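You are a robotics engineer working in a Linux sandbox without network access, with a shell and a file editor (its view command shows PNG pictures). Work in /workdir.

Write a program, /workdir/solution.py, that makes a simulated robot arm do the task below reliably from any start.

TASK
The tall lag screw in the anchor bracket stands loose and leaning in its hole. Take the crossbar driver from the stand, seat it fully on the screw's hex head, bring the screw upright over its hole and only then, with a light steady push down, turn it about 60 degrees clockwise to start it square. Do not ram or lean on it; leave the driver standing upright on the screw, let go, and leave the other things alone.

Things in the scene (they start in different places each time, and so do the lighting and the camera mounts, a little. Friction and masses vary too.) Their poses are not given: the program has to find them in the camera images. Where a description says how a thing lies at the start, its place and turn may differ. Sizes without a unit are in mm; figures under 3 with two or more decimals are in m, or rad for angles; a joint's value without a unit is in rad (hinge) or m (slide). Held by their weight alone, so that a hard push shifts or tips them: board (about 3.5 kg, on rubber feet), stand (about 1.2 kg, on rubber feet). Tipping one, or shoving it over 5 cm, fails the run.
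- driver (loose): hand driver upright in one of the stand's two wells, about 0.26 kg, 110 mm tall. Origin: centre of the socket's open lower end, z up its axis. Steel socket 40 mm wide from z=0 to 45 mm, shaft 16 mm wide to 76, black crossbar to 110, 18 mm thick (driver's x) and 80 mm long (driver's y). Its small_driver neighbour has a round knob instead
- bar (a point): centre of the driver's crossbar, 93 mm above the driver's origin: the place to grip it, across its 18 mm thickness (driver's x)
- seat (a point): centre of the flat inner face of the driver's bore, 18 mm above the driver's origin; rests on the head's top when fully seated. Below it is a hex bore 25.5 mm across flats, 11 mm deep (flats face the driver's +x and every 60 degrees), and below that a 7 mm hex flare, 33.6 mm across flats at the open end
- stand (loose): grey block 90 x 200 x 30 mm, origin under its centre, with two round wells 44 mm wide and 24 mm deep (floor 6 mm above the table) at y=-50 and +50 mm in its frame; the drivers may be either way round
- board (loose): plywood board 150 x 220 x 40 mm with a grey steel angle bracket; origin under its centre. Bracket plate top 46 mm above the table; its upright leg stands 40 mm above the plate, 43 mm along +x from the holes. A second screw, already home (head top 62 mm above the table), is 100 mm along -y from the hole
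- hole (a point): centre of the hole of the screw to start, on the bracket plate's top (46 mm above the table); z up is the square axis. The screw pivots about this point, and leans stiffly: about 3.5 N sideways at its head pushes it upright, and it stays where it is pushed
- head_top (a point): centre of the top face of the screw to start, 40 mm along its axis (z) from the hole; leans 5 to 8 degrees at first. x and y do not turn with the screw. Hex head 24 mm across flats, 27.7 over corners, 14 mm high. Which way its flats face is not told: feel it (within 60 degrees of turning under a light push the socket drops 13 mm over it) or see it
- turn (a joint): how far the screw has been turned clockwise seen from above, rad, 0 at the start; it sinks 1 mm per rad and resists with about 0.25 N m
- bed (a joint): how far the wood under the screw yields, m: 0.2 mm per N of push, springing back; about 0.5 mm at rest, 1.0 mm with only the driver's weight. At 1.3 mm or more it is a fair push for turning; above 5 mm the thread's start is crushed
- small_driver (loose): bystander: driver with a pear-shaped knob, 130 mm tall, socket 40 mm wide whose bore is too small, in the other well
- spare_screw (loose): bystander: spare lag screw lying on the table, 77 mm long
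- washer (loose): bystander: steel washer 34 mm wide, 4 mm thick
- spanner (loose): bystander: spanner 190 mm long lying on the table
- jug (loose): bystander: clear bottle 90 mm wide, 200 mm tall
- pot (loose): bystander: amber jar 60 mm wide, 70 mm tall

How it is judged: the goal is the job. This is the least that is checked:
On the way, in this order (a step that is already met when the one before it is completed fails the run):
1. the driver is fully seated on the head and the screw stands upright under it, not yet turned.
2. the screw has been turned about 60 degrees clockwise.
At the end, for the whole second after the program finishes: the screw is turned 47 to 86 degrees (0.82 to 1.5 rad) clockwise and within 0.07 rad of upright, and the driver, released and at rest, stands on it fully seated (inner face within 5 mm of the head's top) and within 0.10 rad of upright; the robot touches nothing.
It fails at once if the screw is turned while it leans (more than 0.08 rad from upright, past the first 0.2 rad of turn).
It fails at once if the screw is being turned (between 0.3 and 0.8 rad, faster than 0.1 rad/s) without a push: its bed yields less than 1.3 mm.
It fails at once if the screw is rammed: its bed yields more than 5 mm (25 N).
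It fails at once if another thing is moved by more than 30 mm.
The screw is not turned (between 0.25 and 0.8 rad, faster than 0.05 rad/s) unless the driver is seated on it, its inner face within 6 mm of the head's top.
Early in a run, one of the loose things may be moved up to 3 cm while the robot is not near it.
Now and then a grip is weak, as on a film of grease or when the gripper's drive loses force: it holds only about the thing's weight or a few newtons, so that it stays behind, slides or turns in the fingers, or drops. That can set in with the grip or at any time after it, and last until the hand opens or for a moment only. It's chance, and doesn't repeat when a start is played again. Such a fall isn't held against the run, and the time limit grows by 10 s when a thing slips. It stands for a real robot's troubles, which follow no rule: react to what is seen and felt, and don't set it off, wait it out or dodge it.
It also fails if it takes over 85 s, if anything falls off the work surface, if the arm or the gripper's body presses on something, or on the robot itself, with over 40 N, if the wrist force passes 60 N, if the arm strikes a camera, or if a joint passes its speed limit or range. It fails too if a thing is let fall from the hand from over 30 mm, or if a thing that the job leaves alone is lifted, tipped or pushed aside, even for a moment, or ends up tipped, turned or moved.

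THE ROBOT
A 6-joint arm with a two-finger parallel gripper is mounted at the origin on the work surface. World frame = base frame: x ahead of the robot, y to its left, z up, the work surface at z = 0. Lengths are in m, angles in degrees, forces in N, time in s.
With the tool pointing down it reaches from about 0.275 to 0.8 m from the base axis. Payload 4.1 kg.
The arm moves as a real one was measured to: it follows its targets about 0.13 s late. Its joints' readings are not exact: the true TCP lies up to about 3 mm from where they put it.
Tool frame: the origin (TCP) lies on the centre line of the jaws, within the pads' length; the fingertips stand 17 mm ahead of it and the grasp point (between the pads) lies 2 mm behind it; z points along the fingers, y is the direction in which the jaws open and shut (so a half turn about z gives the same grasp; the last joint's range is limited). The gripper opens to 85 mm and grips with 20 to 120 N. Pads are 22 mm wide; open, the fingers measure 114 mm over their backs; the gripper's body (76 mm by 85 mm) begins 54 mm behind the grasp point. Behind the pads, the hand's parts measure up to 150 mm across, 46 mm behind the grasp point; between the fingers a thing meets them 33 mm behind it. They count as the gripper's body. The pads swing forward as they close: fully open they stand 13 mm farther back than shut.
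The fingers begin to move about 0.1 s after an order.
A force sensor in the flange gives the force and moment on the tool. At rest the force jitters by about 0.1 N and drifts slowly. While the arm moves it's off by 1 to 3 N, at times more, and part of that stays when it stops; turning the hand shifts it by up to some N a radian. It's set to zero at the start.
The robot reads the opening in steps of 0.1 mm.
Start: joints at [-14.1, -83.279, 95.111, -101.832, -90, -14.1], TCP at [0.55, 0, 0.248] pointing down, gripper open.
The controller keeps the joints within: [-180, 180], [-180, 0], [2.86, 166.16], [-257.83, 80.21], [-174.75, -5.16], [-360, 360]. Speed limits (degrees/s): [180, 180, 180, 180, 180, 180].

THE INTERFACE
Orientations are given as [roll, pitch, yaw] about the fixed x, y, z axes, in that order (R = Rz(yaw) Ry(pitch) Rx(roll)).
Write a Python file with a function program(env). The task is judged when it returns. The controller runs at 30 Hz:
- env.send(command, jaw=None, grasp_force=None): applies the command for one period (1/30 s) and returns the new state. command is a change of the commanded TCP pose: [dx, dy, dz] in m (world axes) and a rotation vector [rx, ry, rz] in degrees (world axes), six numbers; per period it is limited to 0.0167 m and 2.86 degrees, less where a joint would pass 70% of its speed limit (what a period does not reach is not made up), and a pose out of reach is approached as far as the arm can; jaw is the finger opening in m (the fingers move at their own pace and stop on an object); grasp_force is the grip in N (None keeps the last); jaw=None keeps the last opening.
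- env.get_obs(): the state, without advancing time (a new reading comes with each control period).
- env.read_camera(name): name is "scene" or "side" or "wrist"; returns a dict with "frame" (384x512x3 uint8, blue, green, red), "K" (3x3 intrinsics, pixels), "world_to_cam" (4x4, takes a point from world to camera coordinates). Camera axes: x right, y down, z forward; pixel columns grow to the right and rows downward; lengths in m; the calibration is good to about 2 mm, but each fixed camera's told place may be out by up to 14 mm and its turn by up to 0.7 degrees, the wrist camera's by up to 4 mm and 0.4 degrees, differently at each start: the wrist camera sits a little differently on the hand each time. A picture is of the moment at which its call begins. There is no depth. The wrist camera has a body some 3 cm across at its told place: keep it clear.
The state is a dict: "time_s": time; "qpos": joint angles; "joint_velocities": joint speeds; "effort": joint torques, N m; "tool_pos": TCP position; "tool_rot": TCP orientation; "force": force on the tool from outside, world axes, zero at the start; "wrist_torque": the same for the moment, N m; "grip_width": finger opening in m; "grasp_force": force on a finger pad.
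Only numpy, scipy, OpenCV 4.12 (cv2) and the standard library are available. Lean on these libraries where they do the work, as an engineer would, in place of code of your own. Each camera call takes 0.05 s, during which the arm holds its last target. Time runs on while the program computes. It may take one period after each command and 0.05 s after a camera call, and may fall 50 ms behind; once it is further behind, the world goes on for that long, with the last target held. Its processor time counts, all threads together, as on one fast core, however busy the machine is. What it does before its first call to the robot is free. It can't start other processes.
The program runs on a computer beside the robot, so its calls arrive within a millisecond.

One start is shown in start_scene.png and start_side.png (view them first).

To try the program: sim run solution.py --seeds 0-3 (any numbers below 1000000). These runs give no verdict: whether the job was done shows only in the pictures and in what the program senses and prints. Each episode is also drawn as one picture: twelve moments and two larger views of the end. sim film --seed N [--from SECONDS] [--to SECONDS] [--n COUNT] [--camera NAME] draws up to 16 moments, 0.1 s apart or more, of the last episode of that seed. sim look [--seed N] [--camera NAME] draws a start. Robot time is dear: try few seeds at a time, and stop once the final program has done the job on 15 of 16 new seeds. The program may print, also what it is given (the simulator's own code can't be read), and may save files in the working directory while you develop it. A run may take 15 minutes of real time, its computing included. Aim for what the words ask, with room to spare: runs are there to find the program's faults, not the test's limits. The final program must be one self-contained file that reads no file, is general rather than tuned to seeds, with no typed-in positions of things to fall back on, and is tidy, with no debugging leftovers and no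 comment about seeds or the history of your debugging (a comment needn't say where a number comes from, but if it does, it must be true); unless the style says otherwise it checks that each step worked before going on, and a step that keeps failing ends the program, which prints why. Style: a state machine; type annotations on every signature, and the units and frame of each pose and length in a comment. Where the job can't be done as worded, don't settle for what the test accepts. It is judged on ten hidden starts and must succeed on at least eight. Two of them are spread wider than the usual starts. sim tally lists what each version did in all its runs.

View /workdir/start_scene.png

View /workdir/start_side.png

```bash
cd /workdir; ls -la; sim --help; sim run --help; sim look --help; sim film --help; nproc; python3 -c "import cv2,scipy,numpy;print(cv2.__version__,scipy.__version__,numpy.__version__)"
```

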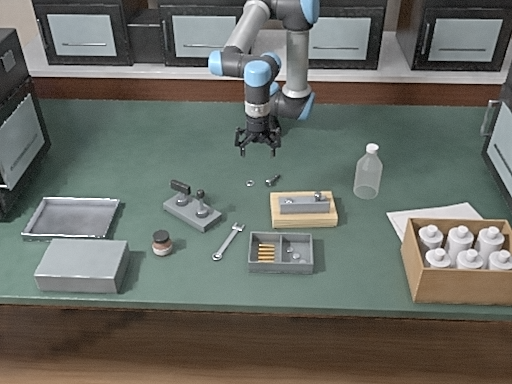

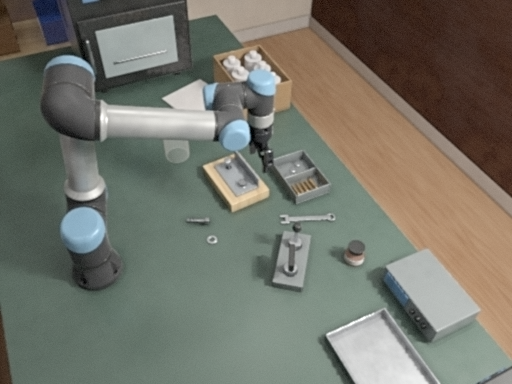

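```text
total 560
drwxr-xr-x  3 agent agent   4096 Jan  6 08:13 .
drwxr-xr-x 23 root  root    4096 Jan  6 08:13 ..
drwxr-xr-x  2 agent agent   4096 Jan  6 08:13 pics
-rw-r--r--  1 agent agent 285876 Jan  1  1970 start_scene.png
-rw-r--r--  1 agent agent 271488 Jan  1  1970 start_side.png
usage: sim [-h] {run,look,film,tally} ...

positional arguments:
  {run,look,film,tally}

options:
  -h, --help            show this help message and exit
usage: sim run [-h] [--seeds SEEDS] [--film] program

positional arguments:
  program

options:
  -h, --help     show this help message and exit
  --seeds SEEDS
  --film
usage: sim look [-h] [--seed SEED] [--camera CAMERA]

options:
  -h, --help       show this help message and exit
  --seed SEED
  --camera CAMERA
usage: sim film [-h] [--seed SEED] [--from START] [--to STOP] [--n N]
                [--camera CAMERA]

options:
  -h, --help       show this help message and exit
  --seed SEED
  --from START
  --to STOP
  --n N
  --camera CAMERA
4
4.12.0 1.16.1 2.3.5
```

```bash
cd /workdir; for s in 0 1 2 3 4 5; do for c in scene side wrist; do sim look --seed $s --camera $c; done; done; ls pics; python3 -c "import matplotlib" 
```

```text
picture: /workdir/pics/look_1.png
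picture: /workdir/pics/look_2.png
picture: /workdir/pics/look_3.png
picture: /workdir/pics/look_4.png
picture: /workdir/pics/look_5.png
picture: /workdir/pics/look_6.png
picture: /workdir/pics/look_7.png
picture: /workdir/pics/look_8.png
picture: /workdir/pics/look_9.png
picture: /workdir/pics/look_10.png
picture: /workdir/pics/look_11.png
picture: /workdir/pics/look_12.png
picture: /workdir/pics/look_13.png
picture: /workdir/pics/look_14.png
picture: /workdir/pics/look_15.png
picture: /workdir/pics/look_16.png
picture: /workdir/pics/look_17.png
picture: /workdir/pics/look_18.png
look_1.png
look_10.png
look_11.png
look_12.png
look_13.png
look_14.png
look_15.png
look_16.png
look_17.png
look_18.png
look_2.png
look_3.png
look_4.png
look_5.png
look_6.png
look_7.png
look_8.png
look_9.png
Traceback (most recent call last):
  File "<string>", line 1, in <module>
    import matplotlib
ModuleNotFoundError: No module named 'matplotlib'
```

```bash
cd /workdir; python3 -c "
import cv2,numpy as np
im=[cv2.imread(f'pics/look_{i}.png') for i in range(1,19)]
print(im[0].shape)
cv2.imwrite('a.png',np.vstack([np.hstack(im[3*i:3*i+3]) for i in range(3)]))
cv2.imwrite('b.png',np.vstack([np.hstack(im[3*i:3*i+3]) for i in range(3,6)]))"
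```

View /workdir/a.png

View /workdir/b.png

```text
(384, 512, 3)
```

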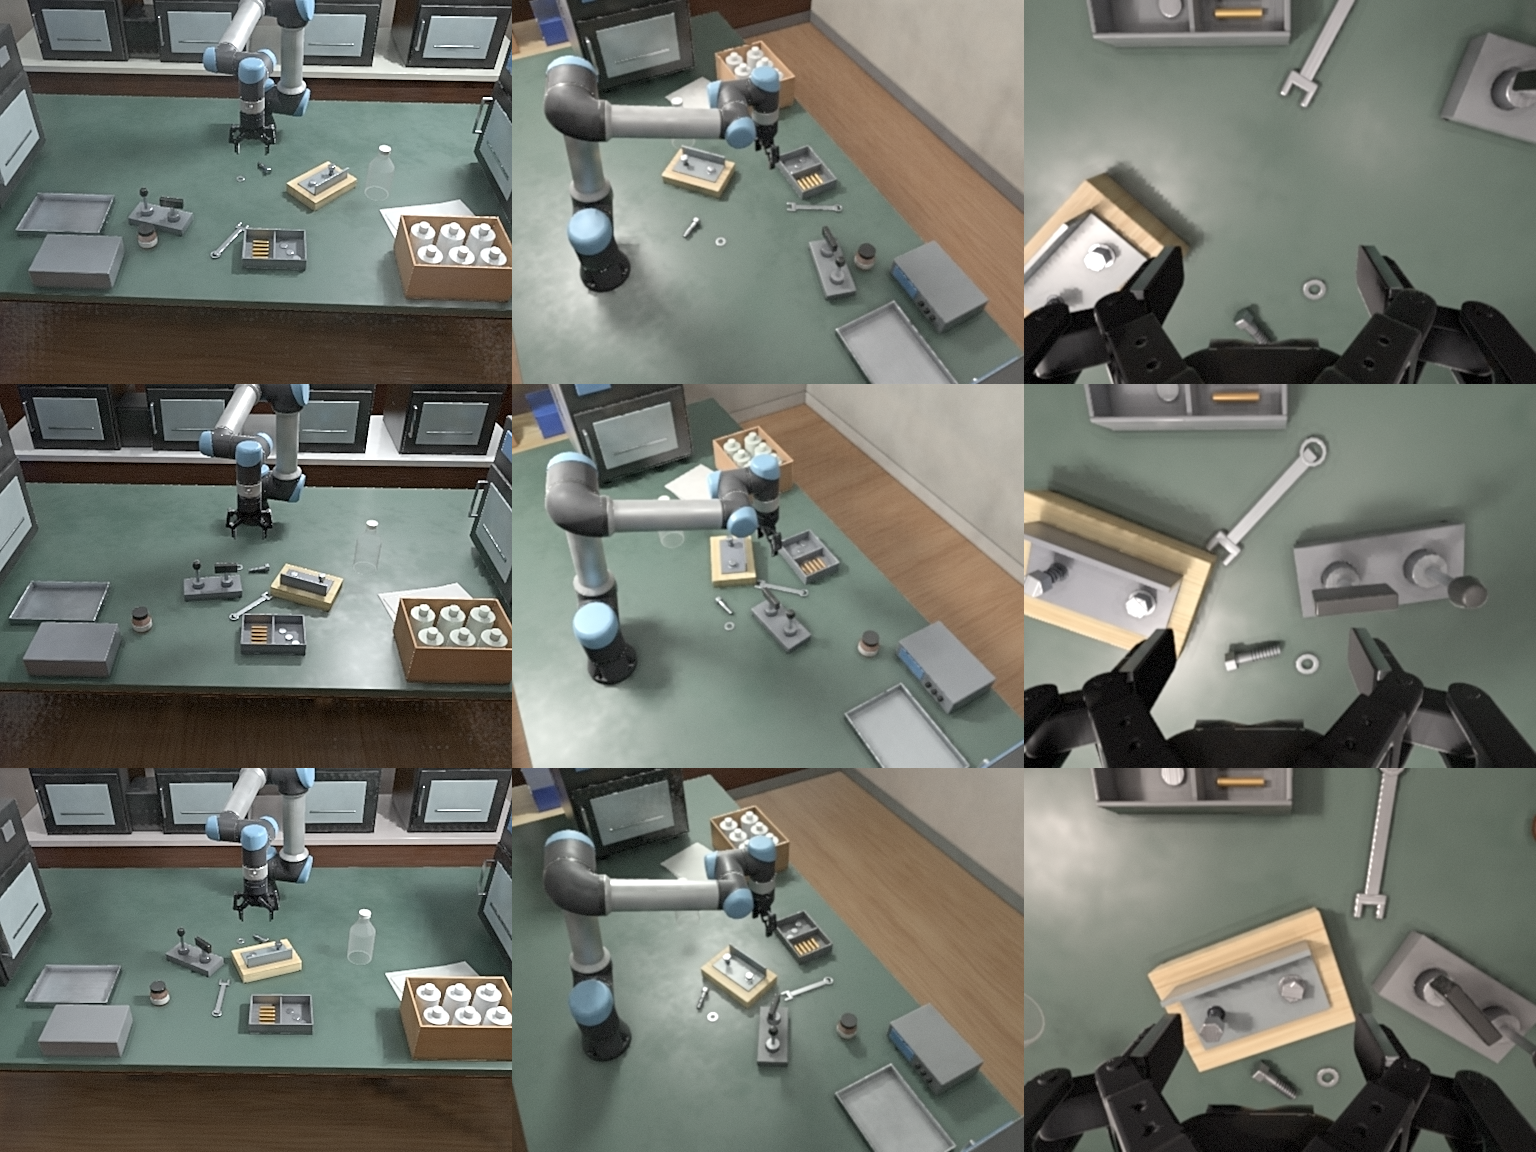

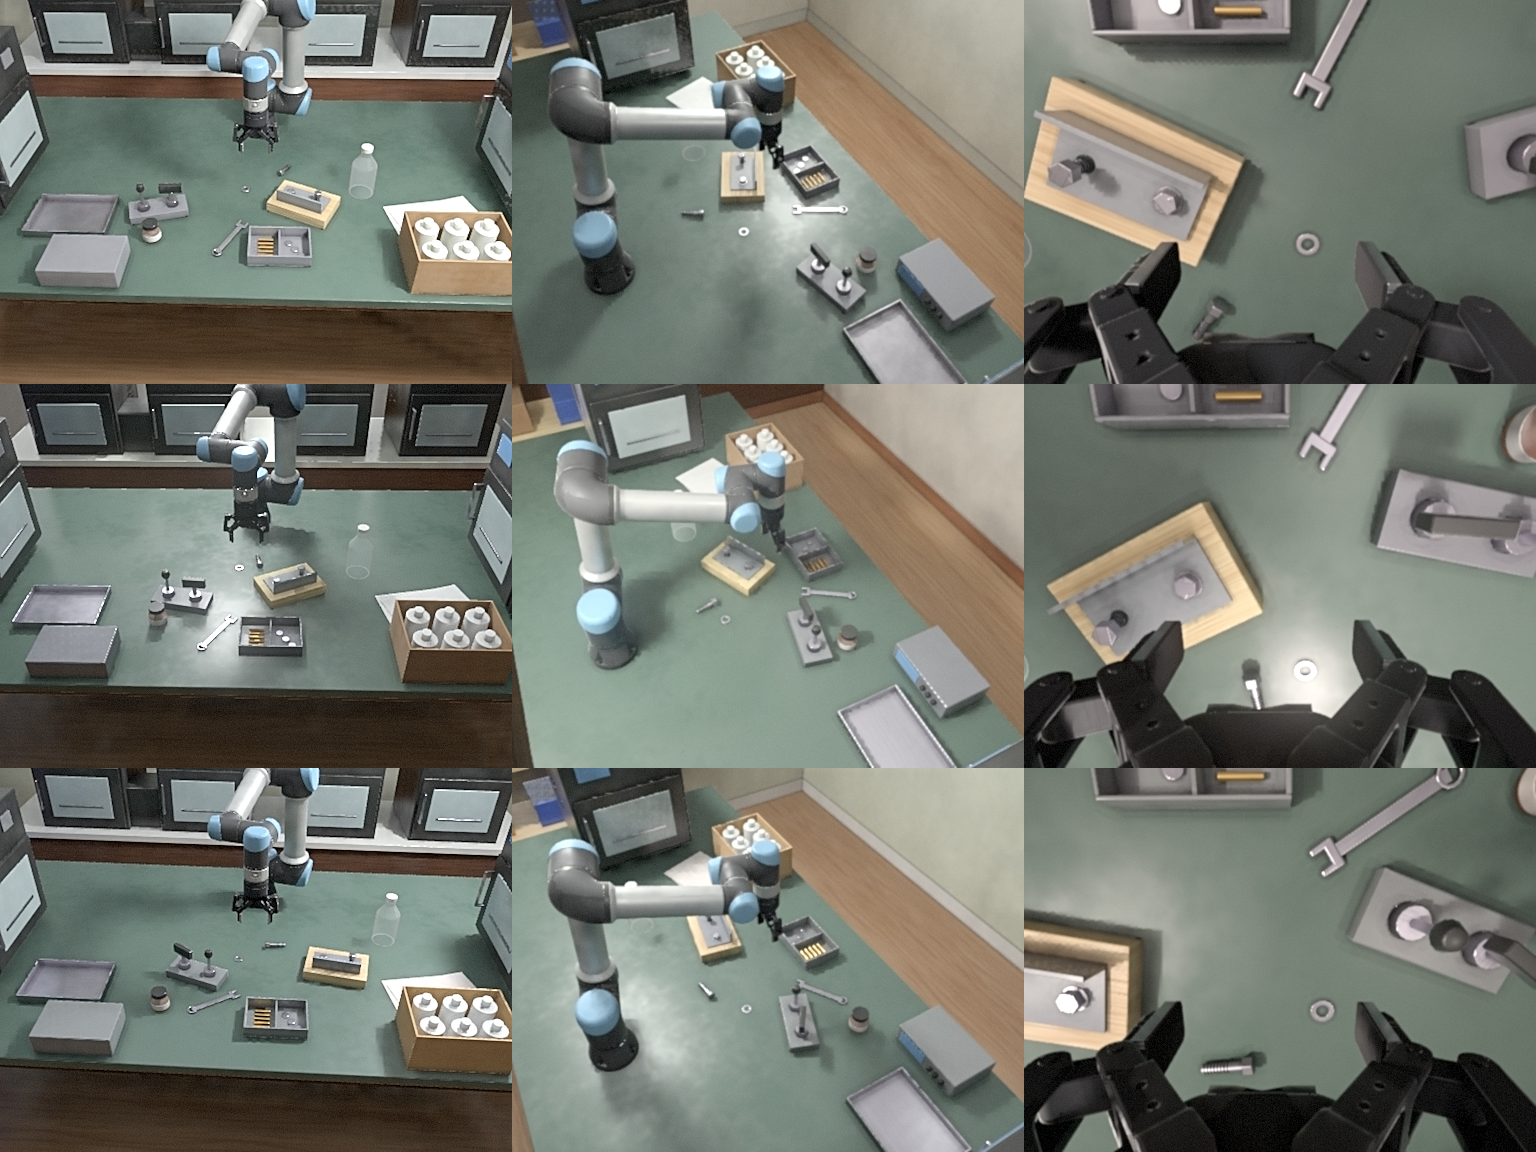

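```bash
cd /workdir; mkdir -p dev data; cat > dev/probe.py <<'E'
import numpy as np, pickle, time
from scipy.spatial.transform import Rotation as Ro
def program(env):
    o=env.get_obs(); print(o); print([a for a in dir(env) if not a.startswith('_')])
    P=np.array(o['tool_pos']); R=Ro.from_euler('xyz',o['tool_rot'],degrees=True)
    D=[]
    def snap(n):
        o=env.get_obs(); c=env.read_camera(n); D.append((n,c,o)); return c,o
    for n in ['scene','side','wrist']:
        c,o=snap(n); print(n,c['K'],np.linalg.inv(c['world_to_cam']).round(4))
    T=np.eye(4);T[:3,:3]=R.as_matrix();T[:3,3]=P
    print((np.linalg.inv(T)@np.linalg.inv(c['world_to_cam'])).round(4))
    def go(p,r,n=45):
        nonlocal P,R
        dp=np.array(p)-P; dr=(r*R.inv()).as_rotvec(degrees=True)
        s=(1-np.cos(np.linspace(0,np.pi,n+1)))/2
        for d in np.diff(s): env.send(np.r_[dp*d,dr*d])
        P=np.array(p);R=r
        for i in range(15):
            o=env.send(np.zeros(6))
            if i%3==2: print(i,(np.array(o['tool_pos'])-P).round(5),np.round(o['force'],2))
    R0=R
    go([.5,0,.40],R0);snap('wrist')
    go([.5,.14,.20],R0);snap('wrist')
    go([.5,.18,.14],R0);snap('wrist')
    go([.5,.18,.14],Ro.from_euler('z',90,degrees=True)*R0,60);snap('wrist')
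    go([.5,.14,.25],R0,60)
    go([.52,-.26,.22],R0,60);snap('wrist')
    pickle.dump(D,open('data/probe.pkl','wb'))
E
time sim run dev/probe.py --seeds 3; python3 -c "
import pickle,cv2,numpy as np
D=pickle.load(open('data/probe.pkl','rb'))
im=[d[1]['frame'] for d in D[2:]]
cv2.imwrite('a.png',np.vstack([np.hstack(im[:3]),np.hstack(im[3:])]))"
```

View /workdir/a.png

```text
seed 3: ran (15.2 s)
  peaks (forces smoothed over 0.04 s; joint_speed as a share of its limit): {'wrist_N': 0.63, 'joint_speed': 0.39}
  printed:
    {'time_s': 0.0, 'qpos': array([ -14.10026216,  -83.27941552,   95.11076481, -101.83155975,
            -89.99952291,  -14.10026216]), 'joint_velocities': array([-0.07443961,  0.0922905 ,  0.02906537,  0.09326357,  0.01697414,
           -0.10710266]), 'effort': array([-1.56061034e-04, -2.80190009e+01, -2.26846759e+01, -2.51451183e+00,
            2.94352527e-03, -5.04421570e-04]), 'tool_pos': array([5.49984117e-01, 1.57827800e-05, 2.48307662e-01]), 'tool_rot': array([-1.79999589e+02, -3.20346658e-04, -2.74049314e-10]), 'force': array([0., 0., 0.]), 'wrist_torque': array([-0.00583377,  0.00091373,  0.00444723]), 'grasp_force': 0.0, 'grip_width': 0.085396}
    ['PlanningError', 'get_obs', 'read_camera', 'send']
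    scene [[517.18376241   0.         255.95397347]
     [  0.         517.18376241 194.12750867]
     [  0.           0.           1.        ]] [[-0.0404  0.6176 -0.7855  1.9733]
     [ 0.9991  0.0182 -0.0371  0.0614]
     [-0.0086 -0.7863 -0.6178  1.1767]
     [ 0.      0.      0.      1.    ]]
    side [[501.20627314   0.         254.64484448]
     [  0.         501.20627314 192.45083531]
     [  0.           0.           1.        ]] [[ 0.8799 -0.3462  0.3255  0.0174]
     [-0.475  -0.6611  0.5808 -0.965 ]
     [ 0.0141 -0.6656 -0.7462  1.3151]
     [ 0.      0.      0.      1.    ]]
    wrist [[292.79143936   0.         255.33639572]
     [  0.         292.79143936 190.06220012]
     [  0.           0.           1.        ]] [[-6.000e-04 -9.581e-01 -2.865e-01  6.228e-01]
     [-1.000e+00  9.000e-04 -6.000e-04 -5.300e-03]
     [ 9.000e-04  2.865e-01 -9.581e-01  3.751e-01]
     [ 0.000e+00  0.000e+00  0.000e+00  1.000e+00]]
    [[-6.000e-04 -9.581e-01 -2.865e-01  7.280e-02]
     [ 1.000e+00 -9.000e-04  6.000e-04  5.400e-03]
     [-9.000e-04 -2.865e-01  9.581e-01 -1.268e-01]
     [ 0.000e+00  0.000e+00  0.000e+00  1.000e+00]]
    2 [ 2.7e-04 -1.0e-05 -6.0e-04] [-0.1  -1.06 -0.21]
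    5 [ 6.0e-05 -1.0e-05 -1.1e-04] [-0.19 -0.97 -0.85]
    8 [ 1.e-05 -1.e-05 -2.e-05] [ 0.12 -1.13 -0.94]
    11 [ 0.e+00 -0.e+00 -1.e-05] [ 0.31 -0.81 -0.97]
    14 [-0.e+00 -0.e+00 -1.e-05] [ 0.1  -0.8  -1.32]
    2 [-9.0e-05 -6.2e-04  8.2e-04] [ 0.22  0.06 -0.81]
    5 [-4.0e-05 -1.1e-04  1.3e-04] [-0.23 -0.34 -0.29]
    8 [-1.e-05 -2.e-05  3.e-05] [-0.12  0.03 -0.38]
    11 [-0.e+00 -1.e-05  0.e+00] [-0.53  0.07 -0.43]
    14 [ 0.e+00 -1.e-05 -0.e+00] [-0.05 -0.38 -0.31]
    2 [-4.0e-05 -1.8e-04  2.4e-04] [ 0.36 -0.51 -0.69]
    5 [-1.e-05 -4.e-05  3.e-05] [ 0.34 -0.7  -0.66]
    8 [ 0.e+00 -1.e-05  1.e-05] [ 0.17 -0.64 -0.5 ]
    11 [ 0.e+00 -1.e-05  0.e+00] [ 0.16 -0.28 -0.88]
    14 [-0.e+00 -1.e-05 -0.e+00] [-0.11 -0.94 -0.53]
    2 [-0. -0. -0.] [-1.64 -1.49 -0.18]
    5 [-0.e+00 -1.e-05 -0.e+00] [-2.13 -1.01 -0.8 ]
    8 [-0. -0. -0.] [-1.84 -0.69 -0.83]
    11 [-0.e+00 -1.e-05 -0.e+00] [-1.99 -0.72 -0.96]
    14 [-0. -0. -0.] [-1.86 -0.42 -0.73]
    2 [ 2.0e-05  1.0e-04 -2.5e-04] [-0.36  0.38 -1.5 ]
    5 [ 3.e-05  1.e-05 -4.e-05] [ 0.   -0.08 -1.02]
    8 [-1.e-05  0.e+00 -2.e-05] [ 0.31 -0.52 -1.14]
    11 [ 0.  0. -0.] [-0.25 -0.07 -1.31]
    14 [-0. -0. -0.] [-0.03 -0.01 -1.47]
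    2 [-9.0e-05  9.6e-04 -1.0e-05] [-0.47 -0.3  -0.57]
    5 [-4.0e-05  1.7e-04 -4.0e-05] [-0.07  0.48 -0.65]
    8 [-1.e-05  3.e-05 -2.e-05] [ 0.57  0.76 -1.05]
    11 [-0.e+00 -0.e+00 -1.e-05] [ 0.07  0.33 -0.6 ]
    14 [-0.e+00 -1.e-05  0.e+00] [-0.05  0.18 -0.64]
seed 3 drawn, picture: /workdir/pics/film_1_3.png
1 run

real	0m25.285s
user	0m0.020s
sys	0m0.012s
```

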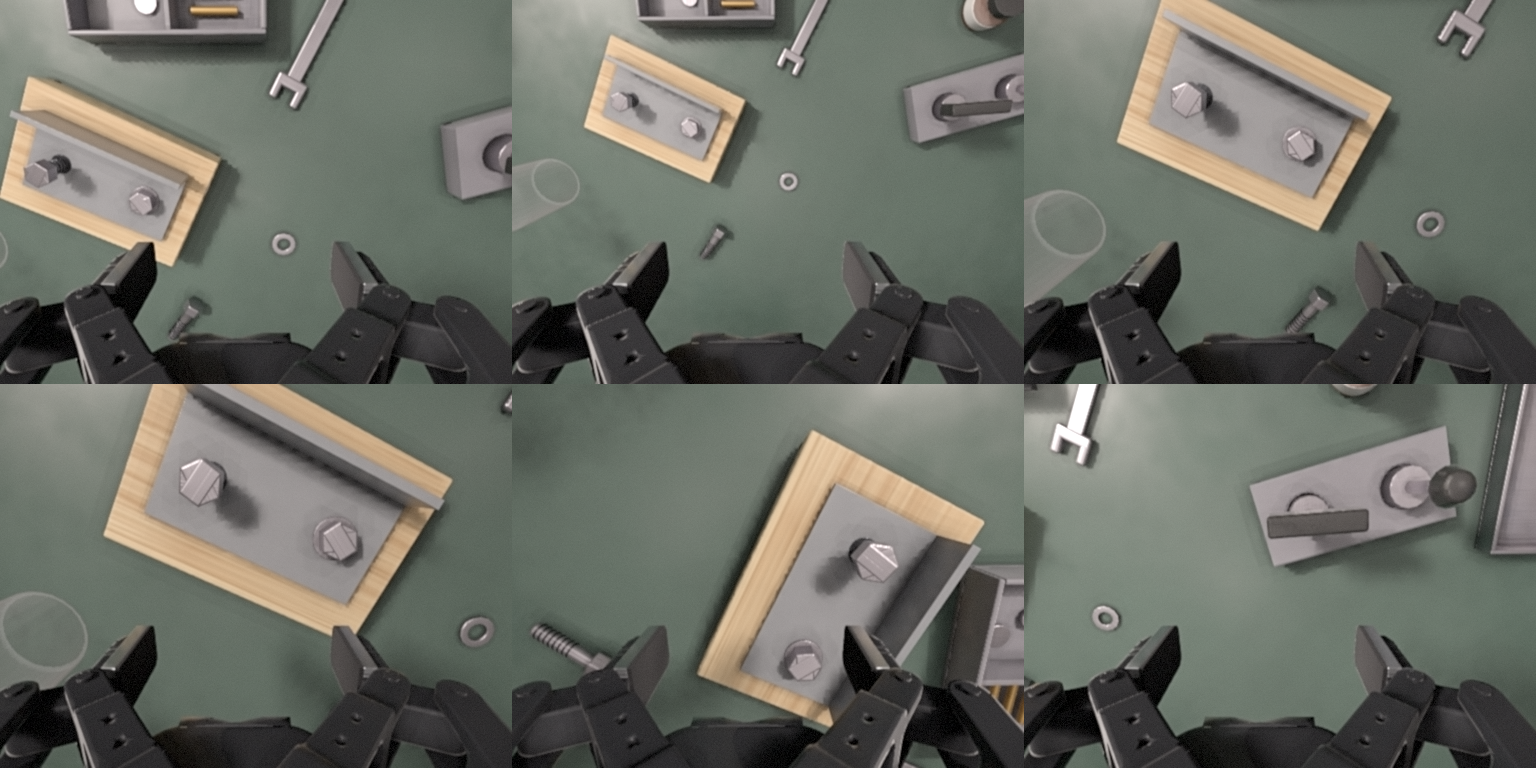

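```bash
cd /workdir; python3 -c "
import pickle,cv2,numpy as np
D=pickle.load(open('data/probe.pkl','rb'))
im=[d[1]['frame'] for d in D[2:]]
def c(i,x,y,r=50): return cv2.resize(im[i][y-r:y+r,x-r:x+r],(512,512),interpolation=cv2.INTER_CUBIC)
cv2.imwrite('a.png',np.vstack([np.hstack([c(0,50,170),c(3,205,100),c(4,360,180)]),np.hstack([c(3,338,155),c(5,295,135,70),c(5,410,105,70)])]))"
```

View /workdir/a.png

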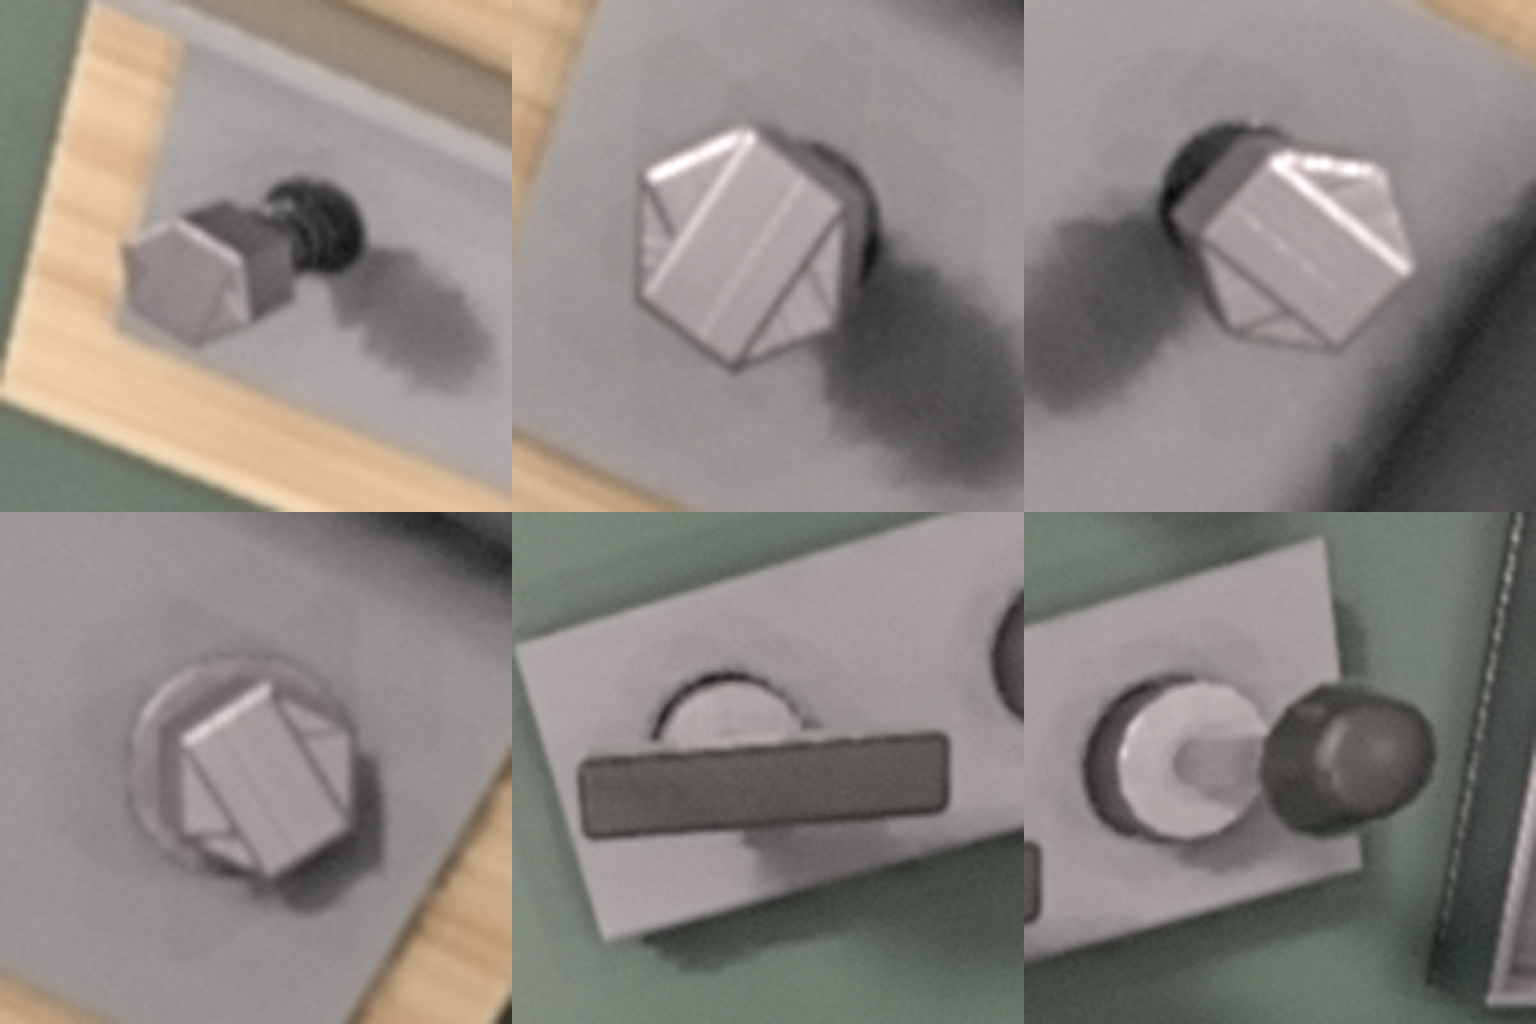

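```bash
cd /workdir; mkdir -p data/start; cat > dev/grab.py <<'E'
import pickle, hashlib
def program(env):
    D={n:env.read_camera(n) for n in ['scene','side','wrist']}
    h=hashlib.md5(D['scene']['K'].tobytes()+D['scene']['world_to_cam'].tobytes()).hexdigest()[:6]
    print(h)
    pickle.dump(D,open(f'data/start/{h}.pkl','wb'))
E
time sim run dev/grab.py --seeds 0-23 > data/grab.log; tail -8 data/grab.log
python3 -c "
import pickle,cv2,numpy as np,re
t=open('data/grab.log').read()
m=re.findall(r'seed (\d+): ran.*?printed:\s+(\w+)',t,re.S)
S={int(s):pickle.load(open(f'data/start/{h}.pkl','rb')) for s,h in m}
pickle.dump(S,open('data/starts.pkl','wb'))
im=[S[i]['scene']['frame'][110:310,60:444] for i in range(24)]
cv2.imwrite('a.png',np.vstack([np.hstack(im[4*i:4*i+4]) for i in range(6)]))"
```

View /workdir/a.png

```text
  peaks (forces smoothed over 0.04 s; joint_speed as a share of its limit): {'wrist_N': 0.01, 'joint_speed': 0.0}
  printed:
    2bc619
seed 23: ran (1.45 s)
  peaks (forces smoothed over 0.04 s; joint_speed as a share of its limit): {'wrist_N': 0.01, 'joint_speed': 0.0}
  printed:
    fc7082
24 run

real	0m33.698s
user	0m0.019s
sys	0m0.011s
```

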